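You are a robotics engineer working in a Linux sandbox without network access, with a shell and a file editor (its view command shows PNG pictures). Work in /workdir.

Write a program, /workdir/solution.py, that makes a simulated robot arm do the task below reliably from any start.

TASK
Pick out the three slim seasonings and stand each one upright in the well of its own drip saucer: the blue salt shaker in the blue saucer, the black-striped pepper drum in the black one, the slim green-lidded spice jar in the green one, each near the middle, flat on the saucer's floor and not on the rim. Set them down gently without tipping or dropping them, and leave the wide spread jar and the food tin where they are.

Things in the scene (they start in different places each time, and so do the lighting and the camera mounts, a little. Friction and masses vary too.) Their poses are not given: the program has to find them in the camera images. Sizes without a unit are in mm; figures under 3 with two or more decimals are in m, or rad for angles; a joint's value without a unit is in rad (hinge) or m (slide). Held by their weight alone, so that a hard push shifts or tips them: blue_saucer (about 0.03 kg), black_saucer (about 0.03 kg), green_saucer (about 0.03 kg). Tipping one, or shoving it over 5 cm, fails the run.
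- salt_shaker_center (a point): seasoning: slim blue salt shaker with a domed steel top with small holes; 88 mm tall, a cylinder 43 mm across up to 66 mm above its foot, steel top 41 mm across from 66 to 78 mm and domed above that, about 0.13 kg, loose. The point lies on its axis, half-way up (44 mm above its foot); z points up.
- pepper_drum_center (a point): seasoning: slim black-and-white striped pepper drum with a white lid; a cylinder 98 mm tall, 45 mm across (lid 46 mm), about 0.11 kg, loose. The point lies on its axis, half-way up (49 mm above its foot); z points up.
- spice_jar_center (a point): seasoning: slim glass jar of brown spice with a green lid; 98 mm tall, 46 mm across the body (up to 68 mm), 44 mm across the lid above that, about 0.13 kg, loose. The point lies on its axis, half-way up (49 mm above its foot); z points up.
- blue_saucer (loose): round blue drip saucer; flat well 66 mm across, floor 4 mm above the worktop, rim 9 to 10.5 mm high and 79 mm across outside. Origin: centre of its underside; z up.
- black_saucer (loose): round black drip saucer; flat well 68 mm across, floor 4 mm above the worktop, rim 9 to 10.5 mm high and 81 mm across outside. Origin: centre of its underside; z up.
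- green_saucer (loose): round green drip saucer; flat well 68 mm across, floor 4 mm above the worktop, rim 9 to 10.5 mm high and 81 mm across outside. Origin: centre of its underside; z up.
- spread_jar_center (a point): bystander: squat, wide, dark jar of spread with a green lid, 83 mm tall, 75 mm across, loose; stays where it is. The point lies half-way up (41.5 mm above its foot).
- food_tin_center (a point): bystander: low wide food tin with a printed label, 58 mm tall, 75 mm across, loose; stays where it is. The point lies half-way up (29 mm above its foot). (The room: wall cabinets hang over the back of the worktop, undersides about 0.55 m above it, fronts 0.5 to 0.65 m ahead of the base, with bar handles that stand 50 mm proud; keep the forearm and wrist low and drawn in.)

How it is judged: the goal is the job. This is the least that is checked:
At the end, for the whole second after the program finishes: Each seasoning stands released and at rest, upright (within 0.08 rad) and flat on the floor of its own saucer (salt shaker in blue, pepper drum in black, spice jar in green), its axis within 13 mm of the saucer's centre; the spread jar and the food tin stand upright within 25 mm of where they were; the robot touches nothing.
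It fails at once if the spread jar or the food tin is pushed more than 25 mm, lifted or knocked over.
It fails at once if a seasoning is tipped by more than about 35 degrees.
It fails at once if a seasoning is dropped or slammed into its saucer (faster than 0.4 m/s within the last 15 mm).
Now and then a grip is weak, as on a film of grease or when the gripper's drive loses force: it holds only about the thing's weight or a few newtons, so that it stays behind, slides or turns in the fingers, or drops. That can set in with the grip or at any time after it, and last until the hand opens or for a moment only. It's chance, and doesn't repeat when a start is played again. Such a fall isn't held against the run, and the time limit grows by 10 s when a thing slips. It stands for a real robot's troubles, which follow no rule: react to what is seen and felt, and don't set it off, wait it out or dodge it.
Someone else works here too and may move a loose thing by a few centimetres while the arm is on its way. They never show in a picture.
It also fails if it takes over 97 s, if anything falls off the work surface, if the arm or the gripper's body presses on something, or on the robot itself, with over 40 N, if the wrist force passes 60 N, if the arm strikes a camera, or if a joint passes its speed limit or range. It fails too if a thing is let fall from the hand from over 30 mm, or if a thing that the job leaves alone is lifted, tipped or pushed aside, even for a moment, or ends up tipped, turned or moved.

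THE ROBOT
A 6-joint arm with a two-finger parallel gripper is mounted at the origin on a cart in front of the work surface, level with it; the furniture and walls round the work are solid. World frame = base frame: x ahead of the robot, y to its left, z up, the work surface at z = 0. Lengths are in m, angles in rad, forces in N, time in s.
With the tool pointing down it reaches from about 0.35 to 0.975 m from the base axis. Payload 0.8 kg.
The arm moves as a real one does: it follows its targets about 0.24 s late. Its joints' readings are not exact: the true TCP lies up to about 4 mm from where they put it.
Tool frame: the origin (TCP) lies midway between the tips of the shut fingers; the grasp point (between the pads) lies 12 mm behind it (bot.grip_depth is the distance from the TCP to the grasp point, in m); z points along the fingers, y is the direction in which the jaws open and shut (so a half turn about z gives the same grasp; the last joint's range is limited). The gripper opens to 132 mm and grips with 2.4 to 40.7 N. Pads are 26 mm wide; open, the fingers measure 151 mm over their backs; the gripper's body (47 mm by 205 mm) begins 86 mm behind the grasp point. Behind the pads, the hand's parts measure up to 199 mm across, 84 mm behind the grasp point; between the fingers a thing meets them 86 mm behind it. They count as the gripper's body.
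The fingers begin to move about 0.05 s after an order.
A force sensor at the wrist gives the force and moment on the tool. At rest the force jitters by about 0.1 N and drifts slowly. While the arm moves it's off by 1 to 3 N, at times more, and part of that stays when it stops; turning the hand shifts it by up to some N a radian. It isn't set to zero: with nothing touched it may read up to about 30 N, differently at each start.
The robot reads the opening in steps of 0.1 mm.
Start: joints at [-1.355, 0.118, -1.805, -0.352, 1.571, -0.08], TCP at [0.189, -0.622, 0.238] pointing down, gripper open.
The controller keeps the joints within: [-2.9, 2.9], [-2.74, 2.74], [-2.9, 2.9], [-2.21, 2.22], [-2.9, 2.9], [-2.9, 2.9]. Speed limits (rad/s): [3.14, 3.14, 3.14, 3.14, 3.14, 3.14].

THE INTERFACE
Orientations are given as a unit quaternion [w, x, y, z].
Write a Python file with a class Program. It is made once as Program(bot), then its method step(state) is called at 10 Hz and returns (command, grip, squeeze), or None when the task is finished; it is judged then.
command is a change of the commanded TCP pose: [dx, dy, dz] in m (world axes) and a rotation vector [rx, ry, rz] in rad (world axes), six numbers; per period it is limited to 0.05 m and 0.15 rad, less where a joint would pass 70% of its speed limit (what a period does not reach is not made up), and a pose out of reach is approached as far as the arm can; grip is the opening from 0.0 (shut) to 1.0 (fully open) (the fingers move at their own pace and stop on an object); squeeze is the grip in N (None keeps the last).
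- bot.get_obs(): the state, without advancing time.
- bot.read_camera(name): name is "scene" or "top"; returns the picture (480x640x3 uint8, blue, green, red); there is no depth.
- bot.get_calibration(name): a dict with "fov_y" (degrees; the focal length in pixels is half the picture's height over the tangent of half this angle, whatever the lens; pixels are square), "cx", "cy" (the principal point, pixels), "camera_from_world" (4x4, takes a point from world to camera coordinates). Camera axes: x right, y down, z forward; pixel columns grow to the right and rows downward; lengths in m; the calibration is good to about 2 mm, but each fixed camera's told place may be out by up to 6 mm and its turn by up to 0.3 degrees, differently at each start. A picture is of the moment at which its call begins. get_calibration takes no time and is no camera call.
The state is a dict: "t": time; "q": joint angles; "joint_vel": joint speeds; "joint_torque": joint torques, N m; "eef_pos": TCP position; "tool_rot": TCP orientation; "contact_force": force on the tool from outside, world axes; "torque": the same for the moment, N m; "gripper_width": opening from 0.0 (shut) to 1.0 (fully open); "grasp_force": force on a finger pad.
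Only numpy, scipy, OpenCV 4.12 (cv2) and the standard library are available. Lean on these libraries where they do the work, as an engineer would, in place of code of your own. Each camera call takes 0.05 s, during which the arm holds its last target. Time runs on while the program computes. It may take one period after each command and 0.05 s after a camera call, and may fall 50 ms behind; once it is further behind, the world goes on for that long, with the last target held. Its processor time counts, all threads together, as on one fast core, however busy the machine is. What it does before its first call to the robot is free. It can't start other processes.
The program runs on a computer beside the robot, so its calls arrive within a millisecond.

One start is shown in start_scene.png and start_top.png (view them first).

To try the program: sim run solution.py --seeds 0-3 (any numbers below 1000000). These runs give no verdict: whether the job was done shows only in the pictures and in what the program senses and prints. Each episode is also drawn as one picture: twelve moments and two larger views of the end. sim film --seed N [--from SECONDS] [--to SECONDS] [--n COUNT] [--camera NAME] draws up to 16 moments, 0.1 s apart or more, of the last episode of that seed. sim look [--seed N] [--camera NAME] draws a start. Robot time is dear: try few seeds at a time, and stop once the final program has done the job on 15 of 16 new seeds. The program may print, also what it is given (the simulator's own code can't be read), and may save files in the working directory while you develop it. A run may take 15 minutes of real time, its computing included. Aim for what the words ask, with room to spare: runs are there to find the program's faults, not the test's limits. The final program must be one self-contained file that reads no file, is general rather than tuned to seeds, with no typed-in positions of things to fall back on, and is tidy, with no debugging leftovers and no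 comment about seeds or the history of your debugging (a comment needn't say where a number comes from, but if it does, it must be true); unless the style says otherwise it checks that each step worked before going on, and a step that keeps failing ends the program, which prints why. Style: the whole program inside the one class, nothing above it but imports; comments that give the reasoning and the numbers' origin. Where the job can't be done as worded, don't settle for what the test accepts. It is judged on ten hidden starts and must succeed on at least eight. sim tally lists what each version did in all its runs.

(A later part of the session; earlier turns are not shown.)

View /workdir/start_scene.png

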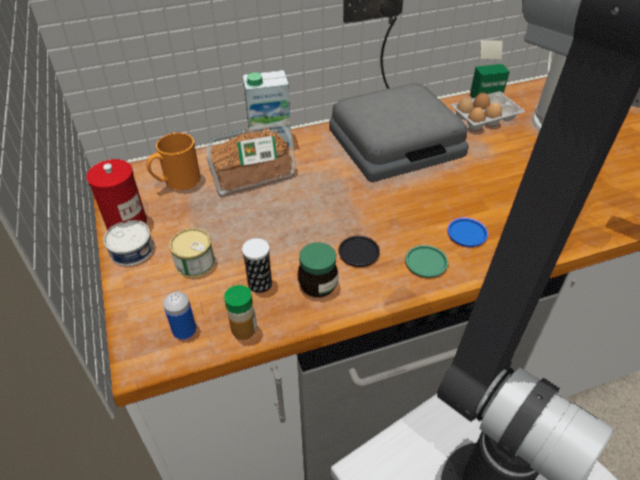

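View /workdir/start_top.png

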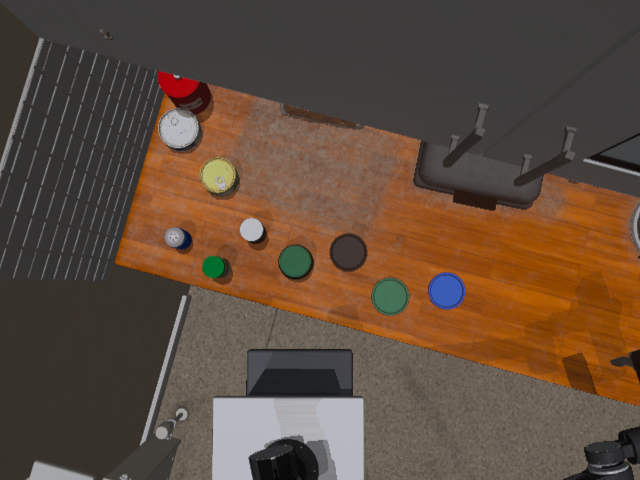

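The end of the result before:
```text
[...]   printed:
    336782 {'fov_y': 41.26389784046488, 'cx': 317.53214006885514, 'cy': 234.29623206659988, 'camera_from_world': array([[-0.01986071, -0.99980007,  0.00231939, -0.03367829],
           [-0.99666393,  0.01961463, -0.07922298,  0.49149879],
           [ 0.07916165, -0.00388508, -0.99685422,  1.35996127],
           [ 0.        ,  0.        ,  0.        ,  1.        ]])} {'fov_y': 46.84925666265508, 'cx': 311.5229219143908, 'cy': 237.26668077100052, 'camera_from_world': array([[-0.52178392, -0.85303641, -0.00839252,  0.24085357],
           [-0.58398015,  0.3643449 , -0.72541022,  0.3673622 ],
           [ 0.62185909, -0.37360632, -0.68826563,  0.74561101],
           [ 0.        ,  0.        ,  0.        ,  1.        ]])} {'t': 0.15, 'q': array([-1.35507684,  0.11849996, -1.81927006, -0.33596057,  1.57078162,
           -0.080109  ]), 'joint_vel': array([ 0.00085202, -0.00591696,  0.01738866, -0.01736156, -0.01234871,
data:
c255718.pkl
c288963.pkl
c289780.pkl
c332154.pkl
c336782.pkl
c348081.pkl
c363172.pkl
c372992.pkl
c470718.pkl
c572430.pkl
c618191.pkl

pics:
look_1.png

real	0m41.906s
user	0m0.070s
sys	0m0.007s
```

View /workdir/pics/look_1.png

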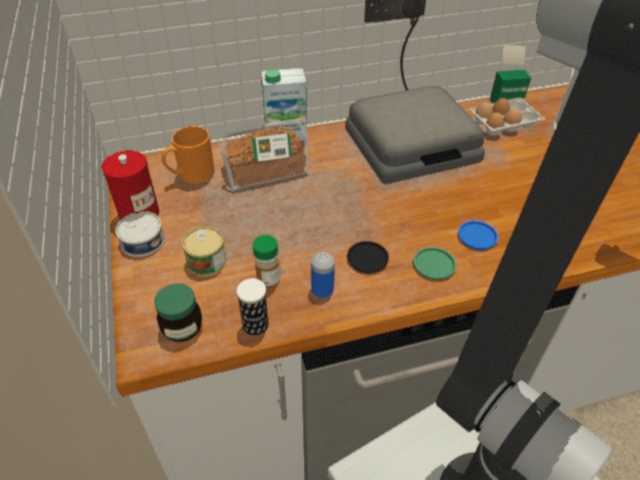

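```bash
cd /workdir; cat > tile.py <<'E'
import pickle,glob,cv2,numpy as np
D=[pickle.load(open(f,'rb')) for f in sorted(glob.glob('data/c*.pkl'))]
print(len(D))
for n,sl in(('top',np.s_[90:350,100:520]),('scene',np.s_[140:400,90:530])):
    im=[d[n][sl] for d in D]
    while len(im)%3: im.append(im[0]*0)
    cv2.imwrite('pics/t_%s.png'%n,np.vstack([np.hstack(im[i:i+3]) for i in range(0,len(im),3)]))
d=D[0]
cv2.imwrite('pics/z.png',np.vstack([cv2.resize(d['top'][140:340,130:500],None,fx=3.5,fy=3.5,interpolation=cv2.INTER_CUBIC),cv2.resize(d['scene'][180:380,130:500],None,fx=3.5,fy=3.5,interpolation=cv2.INTER_CUBIC)]))
print(np.std(d['top'].astype(float)-d['top2']))
for d in D:
    for n in('top','scene'):
        T=d[n+'_cal']['camera_from_world'];print(n,np.linalg.inv(T)[:3,3].round(3),end=' ')
    print()
E
python3 tile.py
```

View /workdir/pics/t_top.png

View /workdir/pics/t_scene.png

View /workdir/pics/z.png

```text
12
1.5615987900938095
top [ 0.391 -0.044  1.397] scene [-0.135  0.322  0.789] 
top [ 0.379 -0.043  1.392] scene [-0.134  0.355  0.781] 
top [ 0.405 -0.026  1.373] scene [-0.13   0.323  0.78 ] 
top [ 0.407 -0.038  1.365] scene [-0.119  0.345  0.805] 
top [ 0.382 -0.038  1.395] scene [-0.123  0.35   0.782] 
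top [ 0.406 -0.044  1.392] scene [-0.125  0.334  0.793] 
top [ 0.405 -0.036  1.368] scene [-0.114  0.341  0.783] 
top [ 0.38  -0.032  1.387] scene [-0.145  0.342  0.801] 
top [ 0.382 -0.04   1.366] scene [-0.143  0.346  0.801] 
top [ 0.394 -0.042  1.398] scene [-0.144  0.344  0.779] 
top [ 0.406 -0.027  1.365] scene [-0.144  0.329  0.777] 
top [ 0.389 -0.057  1.396] scene [-0.113  0.35   0.806]
```

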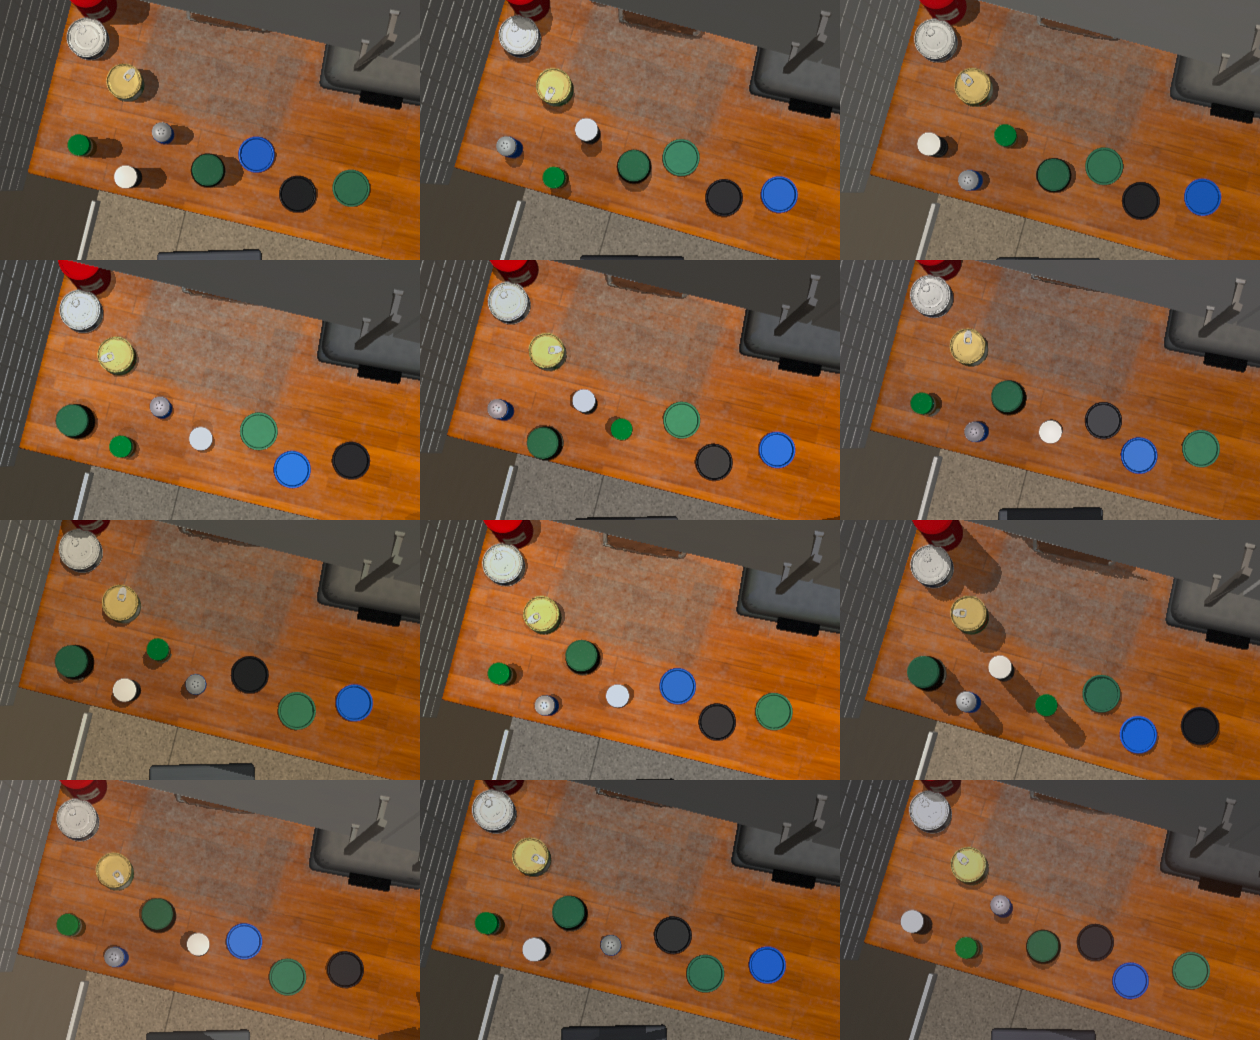

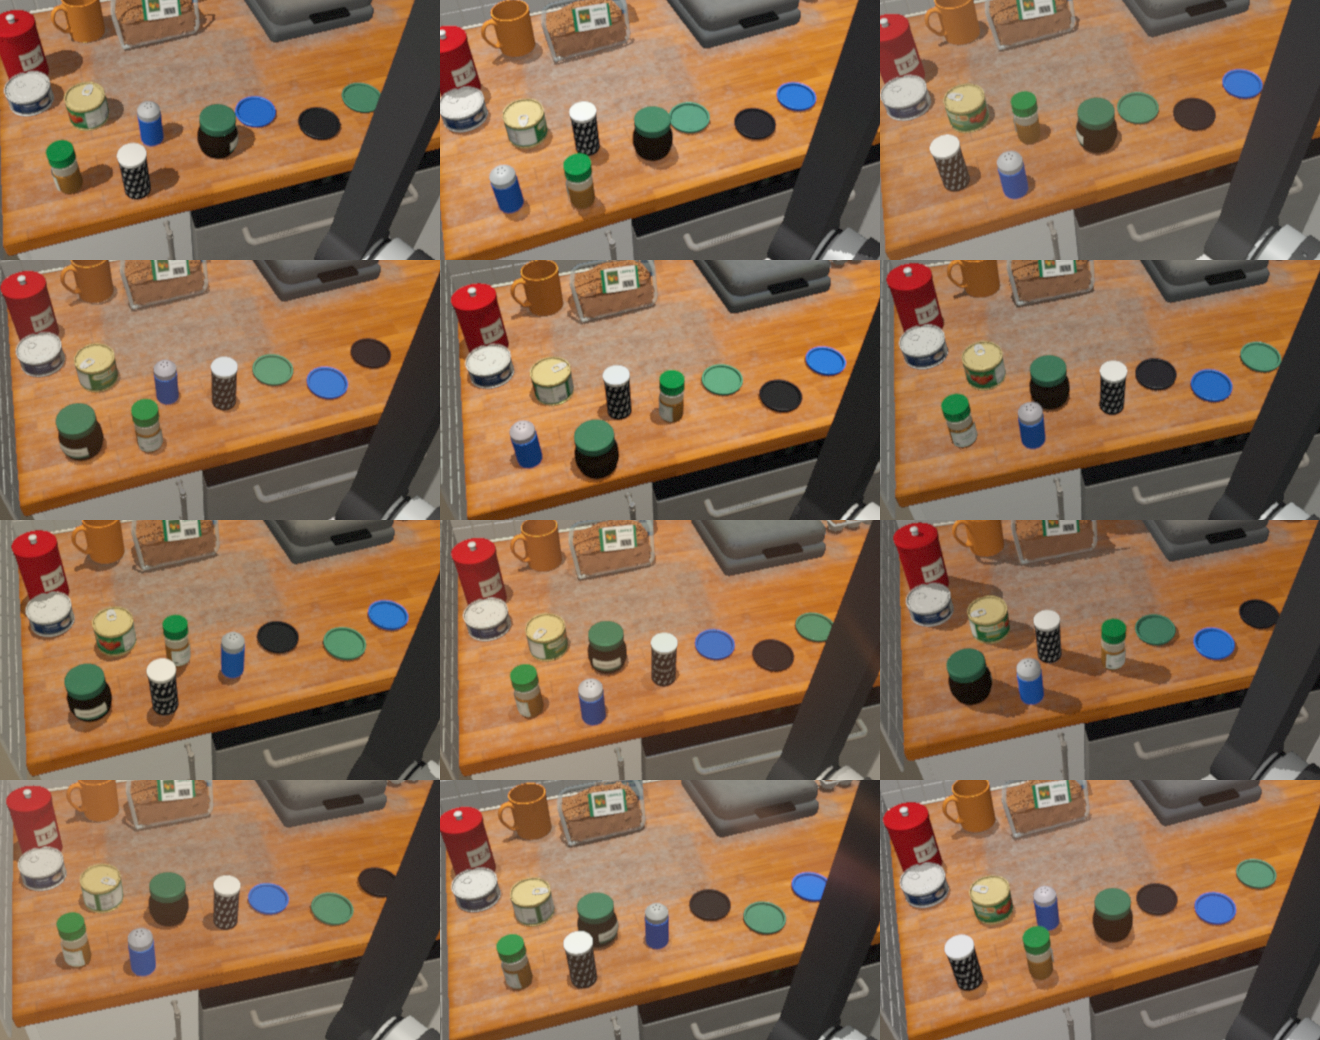

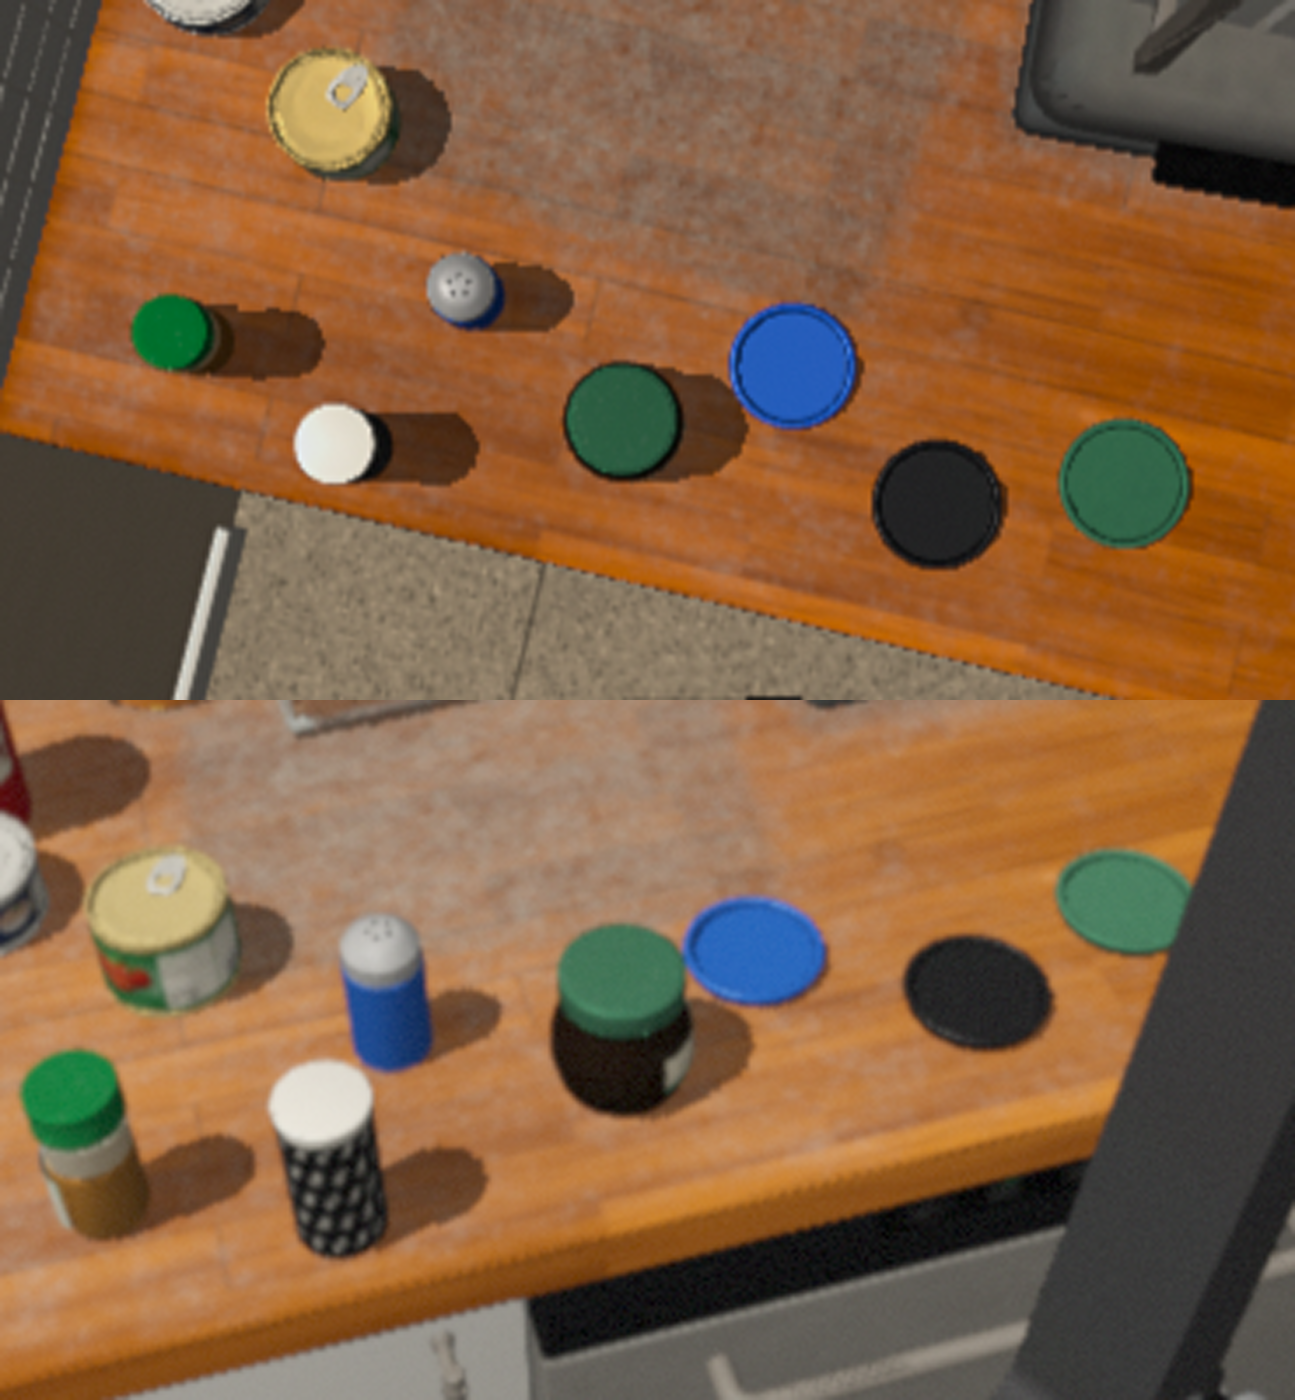

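```bash
cd /workdir; cat > probe.py <<'E'
import numpy as np, cv2, pickle
from scipy.spatial.transform import Rotation as R
def rot(yaw): # jaw axis at azimuth yaw
    y=np.array([np.cos(yaw),np.sin(yaw),0]);z=np.array([0,0,-1.]);return R.from_matrix(np.c_[np.cross(y,z),y,z])
class Program:
    def __init__(s,bot):
        s.bot=bot;s.log=[];s.shots=[];s.g=s.run();s.grip=1
    def step(s,st):
        s.st=st;s.log.append((st,getattr(s,'p',None)))
        c=next(s.g,None)
        if c is None:
            pickle.dump((s.log,s.shots,{n:s.bot.get_calibration(n) for n in('top','scene')}),open('/workdir/data/probe.pkl','wb'));return None
        return c,s.grip,20
    def go(s,p,yaw,v=.25):
        p=np.array(p);n=int(max(np.linalg.norm(p-s.p)/v*10,abs(yaw-s.yaw)/.1,2)*1.5)
        p0,y0=s.p.copy(),s.yaw
        for i in range(1,n+1):
            u=i/n;u=u*u*(3-2*u);q=p0+(p-p0)*u;y=y0+(yaw-y0)*u
            c=np.r_[q-s.p,0,0,y-s.yaw];s.p=q;s.yaw=y;yield c
        for i in range(8): yield np.zeros(6)
        s.shot()
    def shot(s):
        st=s.st;r=R.from_quat(st['tool_rot'],scalar_first=True)
        print(round(st['t'],1),s.p,(st['eef_pos']-s.p).round(4),(r*rot(s.yaw).inv()).as_rotvec().round(3),st['q'].round(2),st['contact_force'].round(1))
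        s.shots.append((st,s.bot.read_camera('top'),s.bot.read_camera('scene')))
    def run(s):
        s.p=np.array([.189,-.622,.238])
        for i in range(8): yield np.zeros(6)
        y=R.from_quat(s.st['tool_rot'],scalar_first=True).as_matrix()[:,1];s.yaw=np.arctan2(y[1],y[0]);print(s.yaw)
        s.shot();s.grip=.6
        y0=s.yaw
        yield from s.go([.37,-.33,.13],y0+.7)
        yield from s.go([.37,-.33,.06],y0+.7)
        yield from s.go([.36,-.2,.06],y0+.7)
        yield from s.go([.45,-.11,.06],y0+.7)
        yield from s.go([.45,-.11,.13],y0+1.4)
        yield from s.go([.42,0,.13],y0+1.4)
        yield from s.go([.4,.17,.13],y0+1.4)
        yield from s.go([.47,.23,.13],y0+2.3)
        yield from s.go([.55,.0,.13],y0+1.4)
E
sim run probe.py --seeds 0; cat > v.py <<'E'
import pickle,cv2,numpy as np
log,shots,cal=pickle.load(open('data/probe.pkl','rb'))
for k,n in((1,'top'),(2,'scene')):
    im=[s[k] for s in shots[1:]]
    cv2.imwrite('pics/p_%s.png'%n,np.vstack([np.hstack(im[i:i+3]) for i in range(0,9,3)]))
for st,p in log[:50]: print(round(st['t'],2),None if p is None else p.round(4),st['eef_pos'].round(4),st['contact_force'].round(2),round(st['gripper_width'],3))
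E
python3 v.py
```

View /workdir/pics/p_top.png

View /workdir/pics/p_scene.png

```text
seed 0: ran (19.57 s, 0.07 s of it while the program computed)
  peaks (forces smoothed over 0.04 s; joint_speed as a share of its limit): {'wrist_N': 2.5, 'joint_speed': 0.31}
  printed:
    -2.845794755503715
    0.8 [ 0.189 -0.622  0.238] [-0.0016  0.0087 -0.0099] [0.027 0.006 0.   ] [-1.36  0.12 -1.82 -0.34  1.57 -0.08] [  4.4   9.8 -16.1]
    3.8 [ 0.37 -0.33  0.13] [ 0.0005 -0.0001  0.0016] [-0.002 -0.002 -0.   ] [-0.83 -0.11 -2.3  -0.62  1.57 -0.26] [  4.2   9.5 -15.9]
    5.1 [ 0.37 -0.33  0.06] [0.0005 0.0001 0.0007] [-0. -0.  0.] [-0.83  0.04 -2.36 -0.82  1.57 -0.26] [  4.1   9.6 -16.1]
    6.7 [ 0.36 -0.2   0.06] [ 0.0002 -0.0003  0.0005] [-0.001  0.001 -0.001] [-0.63 -0.18 -2.55 -0.8   1.57 -0.06] [  4.4   9.6 -15.9]
    8.3 [ 0.45 -0.11  0.06] [0.0003 0.0002 0.0003] [ 0.001  0.    -0.   ] [-0.35 -0.04 -2.43 -0.82  1.57  0.22] [  4.3   9.6 -16. ]
    10.2 [ 0.45 -0.11  0.13] [0.0004 0.0001 0.0003] [-0.  0.  0.] [-0.35 -0.2  -2.37 -0.6   1.57 -0.48] [  3.9   9.1 -16. ]
    11.7 [0.42 0.   0.13] [0.0006 0.0001 0.0005] [ 0. -0. -0.] [-0.12 -0.33 -2.46 -0.56  1.57 -0.25] [  4.    9.2 -16.1]
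    13.6 [0.4  0.17 0.13] [ 0.0005 -0.0002  0.0003] [-0.001  0.    -0.001] [ 0.28 -0.28 -2.43 -0.58  1.57  0.16] [  3.7   9.2 -16. ]
    15.8 [0.47 0.23 0.13] [0.0004 0.0002 0.0004] [-0.  0. -0.] [ 0.36 -0.04 -2.24 -0.62  1.57 -0.67] [  3.9   8.6 -16.1]
    18.1 [0.55 0.   0.13] [0.0005 0.001  0.0004] [0.001 0.    0.001] [-0.09  0.02 -2.17 -0.62  1.57 -0.22] [  3.8   9.2 -16. ]
seed 0 drawn, picture: /workdir/pics/film_13_0.png
1 run
0.0 None [ 0.1875 -0.6138  0.2286] [  4.75   9.25 -15.51] 1.0
0.1 [ 0.189 -0.622  0.238] [ 0.1873 -0.6129  0.2274] [  4.48   9.62 -16.23] 1.0
0.2 [ 0.189 -0.622  0.238] [ 0.1875 -0.6136  0.2285] [  4.32   9.8  -15.67] 1.0
0.3 [ 0.189 -0.622  0.238] [ 0.1874 -0.613   0.2276] [  4.45   9.64 -16.13] 1.0
0.4 [ 0.189 -0.622  0.238] [ 0.1875 -0.6135  0.2283] [  4.39   9.49 -15.52] 1.0
0.5 [ 0.189 -0.622  0.238] [ 0.1874 -0.6131  0.2277] [  4.59   9.64 -16.08] 1.0
0.6 [ 0.189 -0.622  0.238] [ 0.1874 -0.6134  0.2282] [  4.4    9.49 -15.98] 1.0
0.7 [ 0.189 -0.622  0.238] [ 0.1874 -0.6131  0.2278] [  4.28   9.62 -16.09] 1.0
0.8 [ 0.189 -0.622  0.238] [ 0.1874 -0.6133  0.2281] [  4.43   9.79 -16.05] 1.0
1.0 [ 0.1902 -0.6201  0.2373] [ 0.1874 -0.6133  0.228 ] [  4.79   9.7  -16.28] 0.966
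1.1 [ 0.1936 -0.6146  0.2352] [ 0.1875 -0.6136  0.2285] [  4.59   9.8  -16.4 ] 0.831
1.2 [ 0.199  -0.6058  0.232 ] [ 0.1881 -0.6152  0.2316] [  5.02  10.02 -16.56] 0.679
1.3 [ 0.2062 -0.5943  0.2277] [ 0.1882 -0.6152  0.2359] [  3.47   8.77 -15.36] 0.61
1.4 [ 0.2149 -0.5802  0.2225] [ 0.1977 -0.6057  0.2324] [  4.71  10.3  -16.45] 0.601
1.5 [ 0.2249 -0.5641  0.2166] [ 0.2056 -0.5948  0.2283] [  4.73   9.95 -16.04] 0.601
1.6 [ 0.2359 -0.5463  0.21  ] [ 0.2122 -0.5824  0.224 ] [  4.02   9.92 -15.69] 0.6
1.7 [ 0.2478 -0.5272  0.2029] [ 0.2233 -0.5665  0.2182] [  4.54   9.56 -16.09] 0.6
1.8 [ 0.2602 -0.5071  0.1955] [ 0.2336 -0.5498  0.2121] [  3.82   9.81 -16.17] 0.6
1.9 [ 0.273  -0.4864  0.1879] [ 0.2455 -0.5313  0.2054] [  4.81   9.37 -15.96] 0.6
2.0 [ 0.286  -0.4656  0.1801] [ 0.2578 -0.5118  0.1983] [  4.51   9.37 -15.79] 0.6
2.1 [ 0.2988 -0.4449  0.1725] [ 0.2705 -0.4917  0.191 ] [  4.19   9.59 -15.38] 0.6
2.2 [ 0.3112 -0.4248  0.1651] [ 0.2833 -0.4712  0.1835] [  3.51   9.23 -15.86] 0.6
2.3 [ 0.3231 -0.4057  0.158 ] [ 0.296  -0.4509  0.176 ] [  4.32  10.34 -15.45] 0.6
2.4 [ 0.3341 -0.3879  0.1514] [ 0.3086 -0.4308  0.1687] [  4.36   9.5  -16.59] 0.6
2.5 [ 0.3441 -0.3718  0.1455] [ 0.3211 -0.4113  0.1617] [  3.92   9.52 -16.32] 0.6
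2.6 [ 0.3528 -0.3577  0.1403] [ 0.3332 -0.3925  0.1551] [  3.99   9.01 -16.15] 0.6
2.7 [ 0.36   -0.3462  0.136 ] [ 0.3445 -0.375   0.1491] [  4.16  10.15 -16.67] 0.6
2.8 [ 0.3654 -0.3374  0.1328] [ 0.3553 -0.3584  0.1438] [  4.98   9.76 -16.85] 0.6
2.9 [ 0.3688 -0.3319  0.1307] [ 0.3603 -0.3484  0.1393] [  4.4    9.23 -15.85] 0.6
3.0 [ 0.37 -0.33  0.13] [ 0.3654 -0.3396  0.1357] [  3.87   8.67 -15.91] 0.6
3.1 [ 0.37 -0.33  0.13] [ 0.3686 -0.3342  0.1336] [  4.38   9.92 -15.96] 0.6
3.2 [ 0.37 -0.33  0.13] [ 0.3699 -0.3318  0.1326] [  4.18   9.35 -16.08] 0.6
3.3 [ 0.37 -0.33  0.13] [ 0.3701 -0.331   0.1321] [  4.18   9.45 -16.02] 0.6
3.4 [ 0.37 -0.33  0.13] [ 0.3703 -0.3306  0.1319] [  4.17   9.46 -15.9 ] 0.6
3.5 [ 0.37 -0.33  0.13] [ 0.3703 -0.3304  0.1318] [  4.23   9.61 -16.02] 0.6
3.6 [ 0.37 -0.33  0.13] [ 0.3703 -0.3303  0.1317] [  4.     9.57 -16.03] 0.6
3.7 [ 0.37 -0.33  0.13] [ 0.3704 -0.3302  0.1316] [  4.09   9.56 -15.98] 0.6
3.8 [ 0.37 -0.33  0.13] [ 0.3705 -0.3301  0.1316] [  4.2    9.48 -15.91] 0.6
4.0 [ 0.37   -0.33    0.1191] [ 0.3707 -0.33    0.1308] [  3.8    9.78 -15.9 ] 0.6
4.1 [ 0.37  -0.33   0.095] [ 0.3714 -0.3306  0.1277] [  4.26   9.37 -15.27] 0.6
4.2 [ 0.37   -0.33    0.0709] [ 0.3716 -0.3308  0.116 ] [  4.67   9.08 -14.92] 0.6
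4.3 [ 0.37 -0.33  0.06] [ 0.3712 -0.3304  0.0974] [  4.56   9.27 -15.63] 0.6
4.4 [ 0.37 -0.33  0.06] [ 0.3703 -0.3295  0.0794] [  3.75   9.86 -16.46] 0.6
4.5 [ 0.37 -0.33  0.06] [ 0.3699 -0.3291  0.0685] [  4.31   9.67 -16.61] 0.6
4.6 [ 0.37 -0.33  0.06] [ 0.3704 -0.3297  0.0642] [  4.42   9.72 -16.1 ] 0.6
4.7 [ 0.37 -0.33  0.06] [ 0.3707 -0.33    0.0624] [  4.08   9.53 -15.94] 0.6
4.8 [ 0.37 -0.33  0.06] [ 0.3707 -0.33    0.0615] [  4.2    9.59 -16.09] 0.6
4.9 [ 0.37 -0.33  0.06] [ 0.3707 -0.33    0.0611] [  4.27   9.58 -15.98] 0.6
5.0 [ 0.37 -0.33  0.06] [ 0.3706 -0.3299  0.0609] [  4.18   9.61 -15.93] 0.6
5.1 [ 0.37 -0.33  0.06] [ 0.3705 -0.3299  0.0607] [  4.14   9.55 -16.07] 0.6
```

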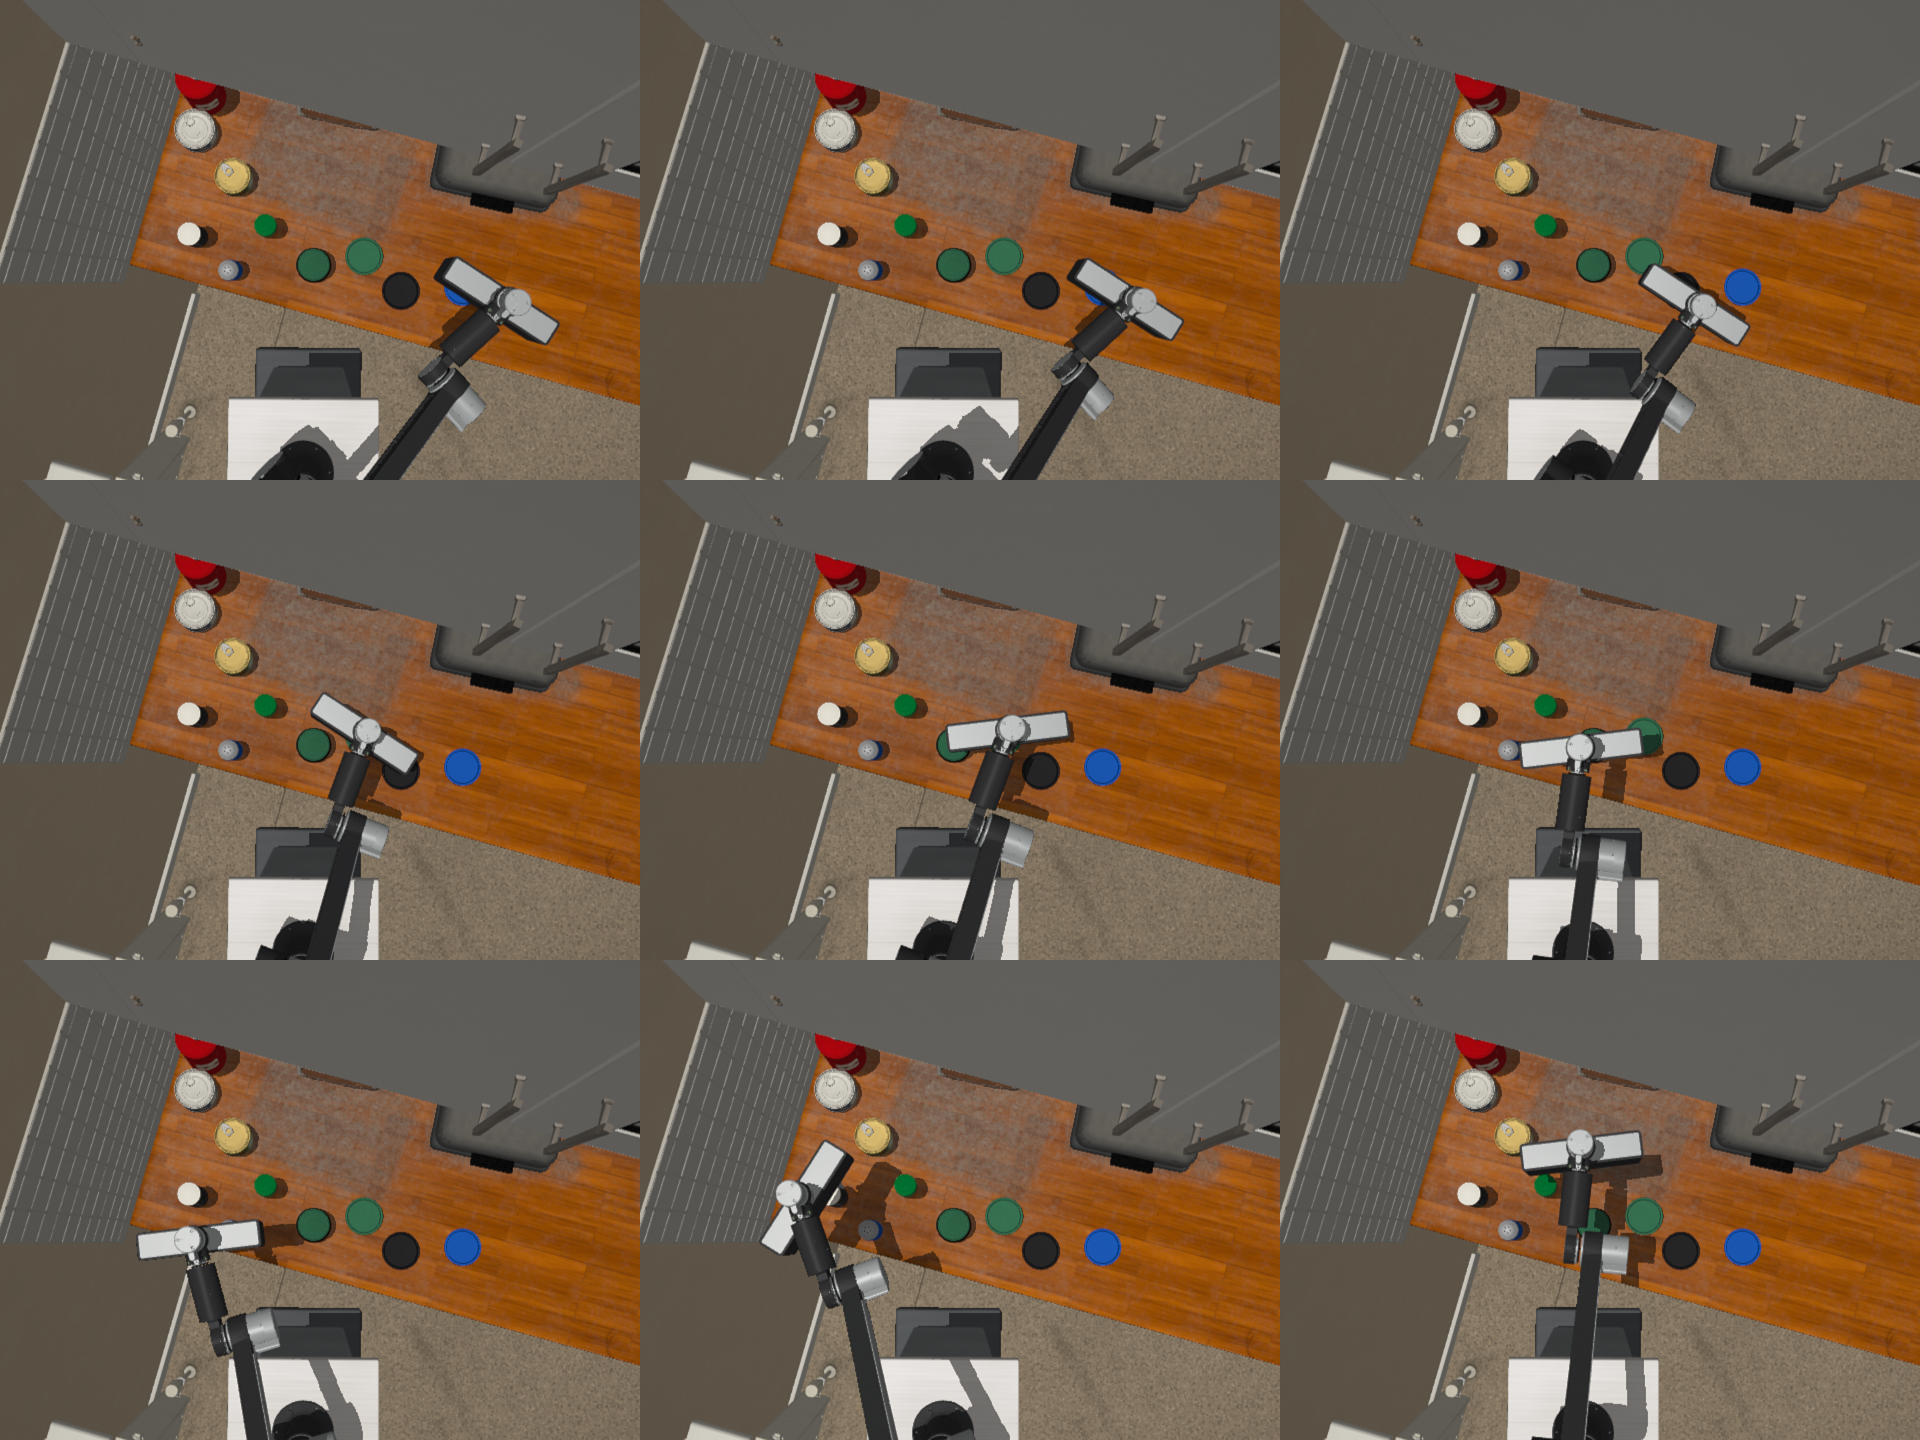

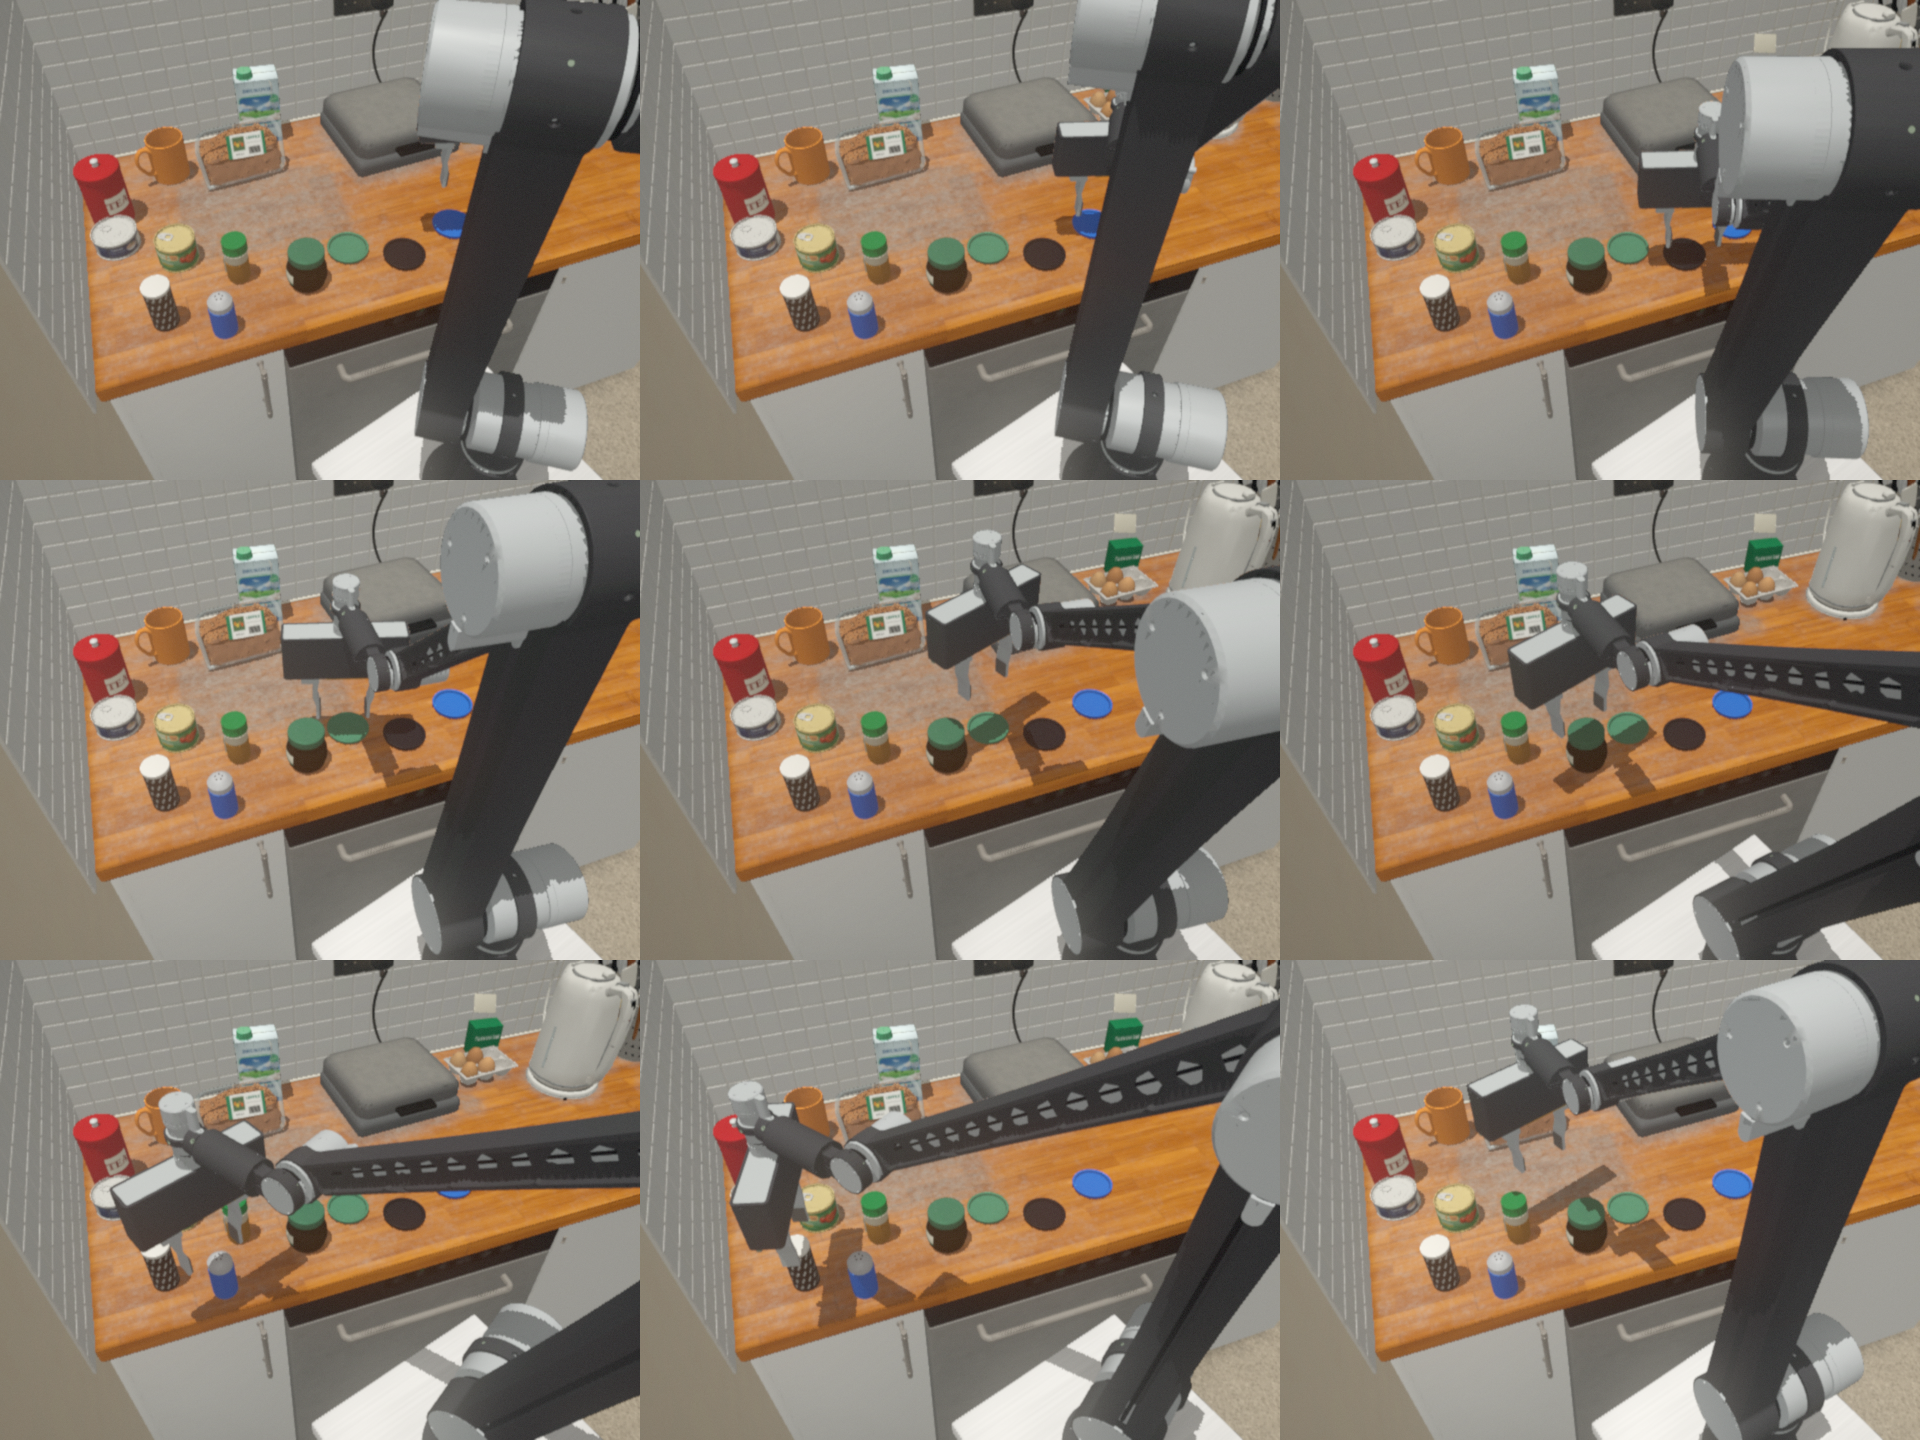

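```bash
cd /workdir; cat > col.py <<'E'
import pickle,glob,cv2,numpy as np
D=[pickle.load(open(f,'rb')) for f in sorted(glob.glob('data/c*.pkl'))]
def ramp(v,a,b): return np.clip((v-a)/(b-a),0,1)
def maps(im):
    b,g,r=cv2.split(im.astype(np.float32)+10)
    mx=np.maximum(np.maximum(b,g),r);mn=np.minimum(np.minimum(b,g),r)
    neutral=ramp(mn/mx,.55,.7)
    return dict(blue=ramp(b/np.maximum(r,g),1.15,1.35),green=ramp(g/np.maximum(r,b),1.05,1.17),
      pale=neutral*ramp(mx,60,85),dark=ramp(mn/mx,.5,.62)*ramp(mx,125,100),yellow=ramp(g/r,.72,.8)*ramp(b/g,.85,.75)*ramp(g/r,1.2,1.1)*ramp(mx,90,120),
      wood=1.*((r>1.35*g)&(g>1.3*b)&(r<2.8*g)),bare=1.*((r>1.12*g)&(g>b*.98)&(r<2.8*g)))
rows=[]
for i in(0,3,8,9,10,11):
  for n,sl in(('top',np.s_[90:350,100:520]),('scene',np.s_[140:400,90:510])):
    m=maps(D[i][n][sl])
    rows.append(np.hstack([(np.dstack([m['blue'],m['green'],m['yellow']])*255),np.dstack([m['pale'],m['pale'],m['dark']])*255,np.dstack([m['wood']*0,m['wood'],m['bare']])*255]))
cv2.imwrite('pics/z.png',cv2.resize(np.hstack([np.vstack(rows[0::2]),np.vstack(rows[1::2])]),None,fx=.75,fy=.75,interpolation=cv2.INTER_AREA))
E
python3 col.py
```

View /workdir/pics/z.png

```text
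[ WARN:0@6.545] global loadsave.cpp:1063 imwrite_ Unsupported depth image for selected encoder is fallbacked to CV_8U.
```

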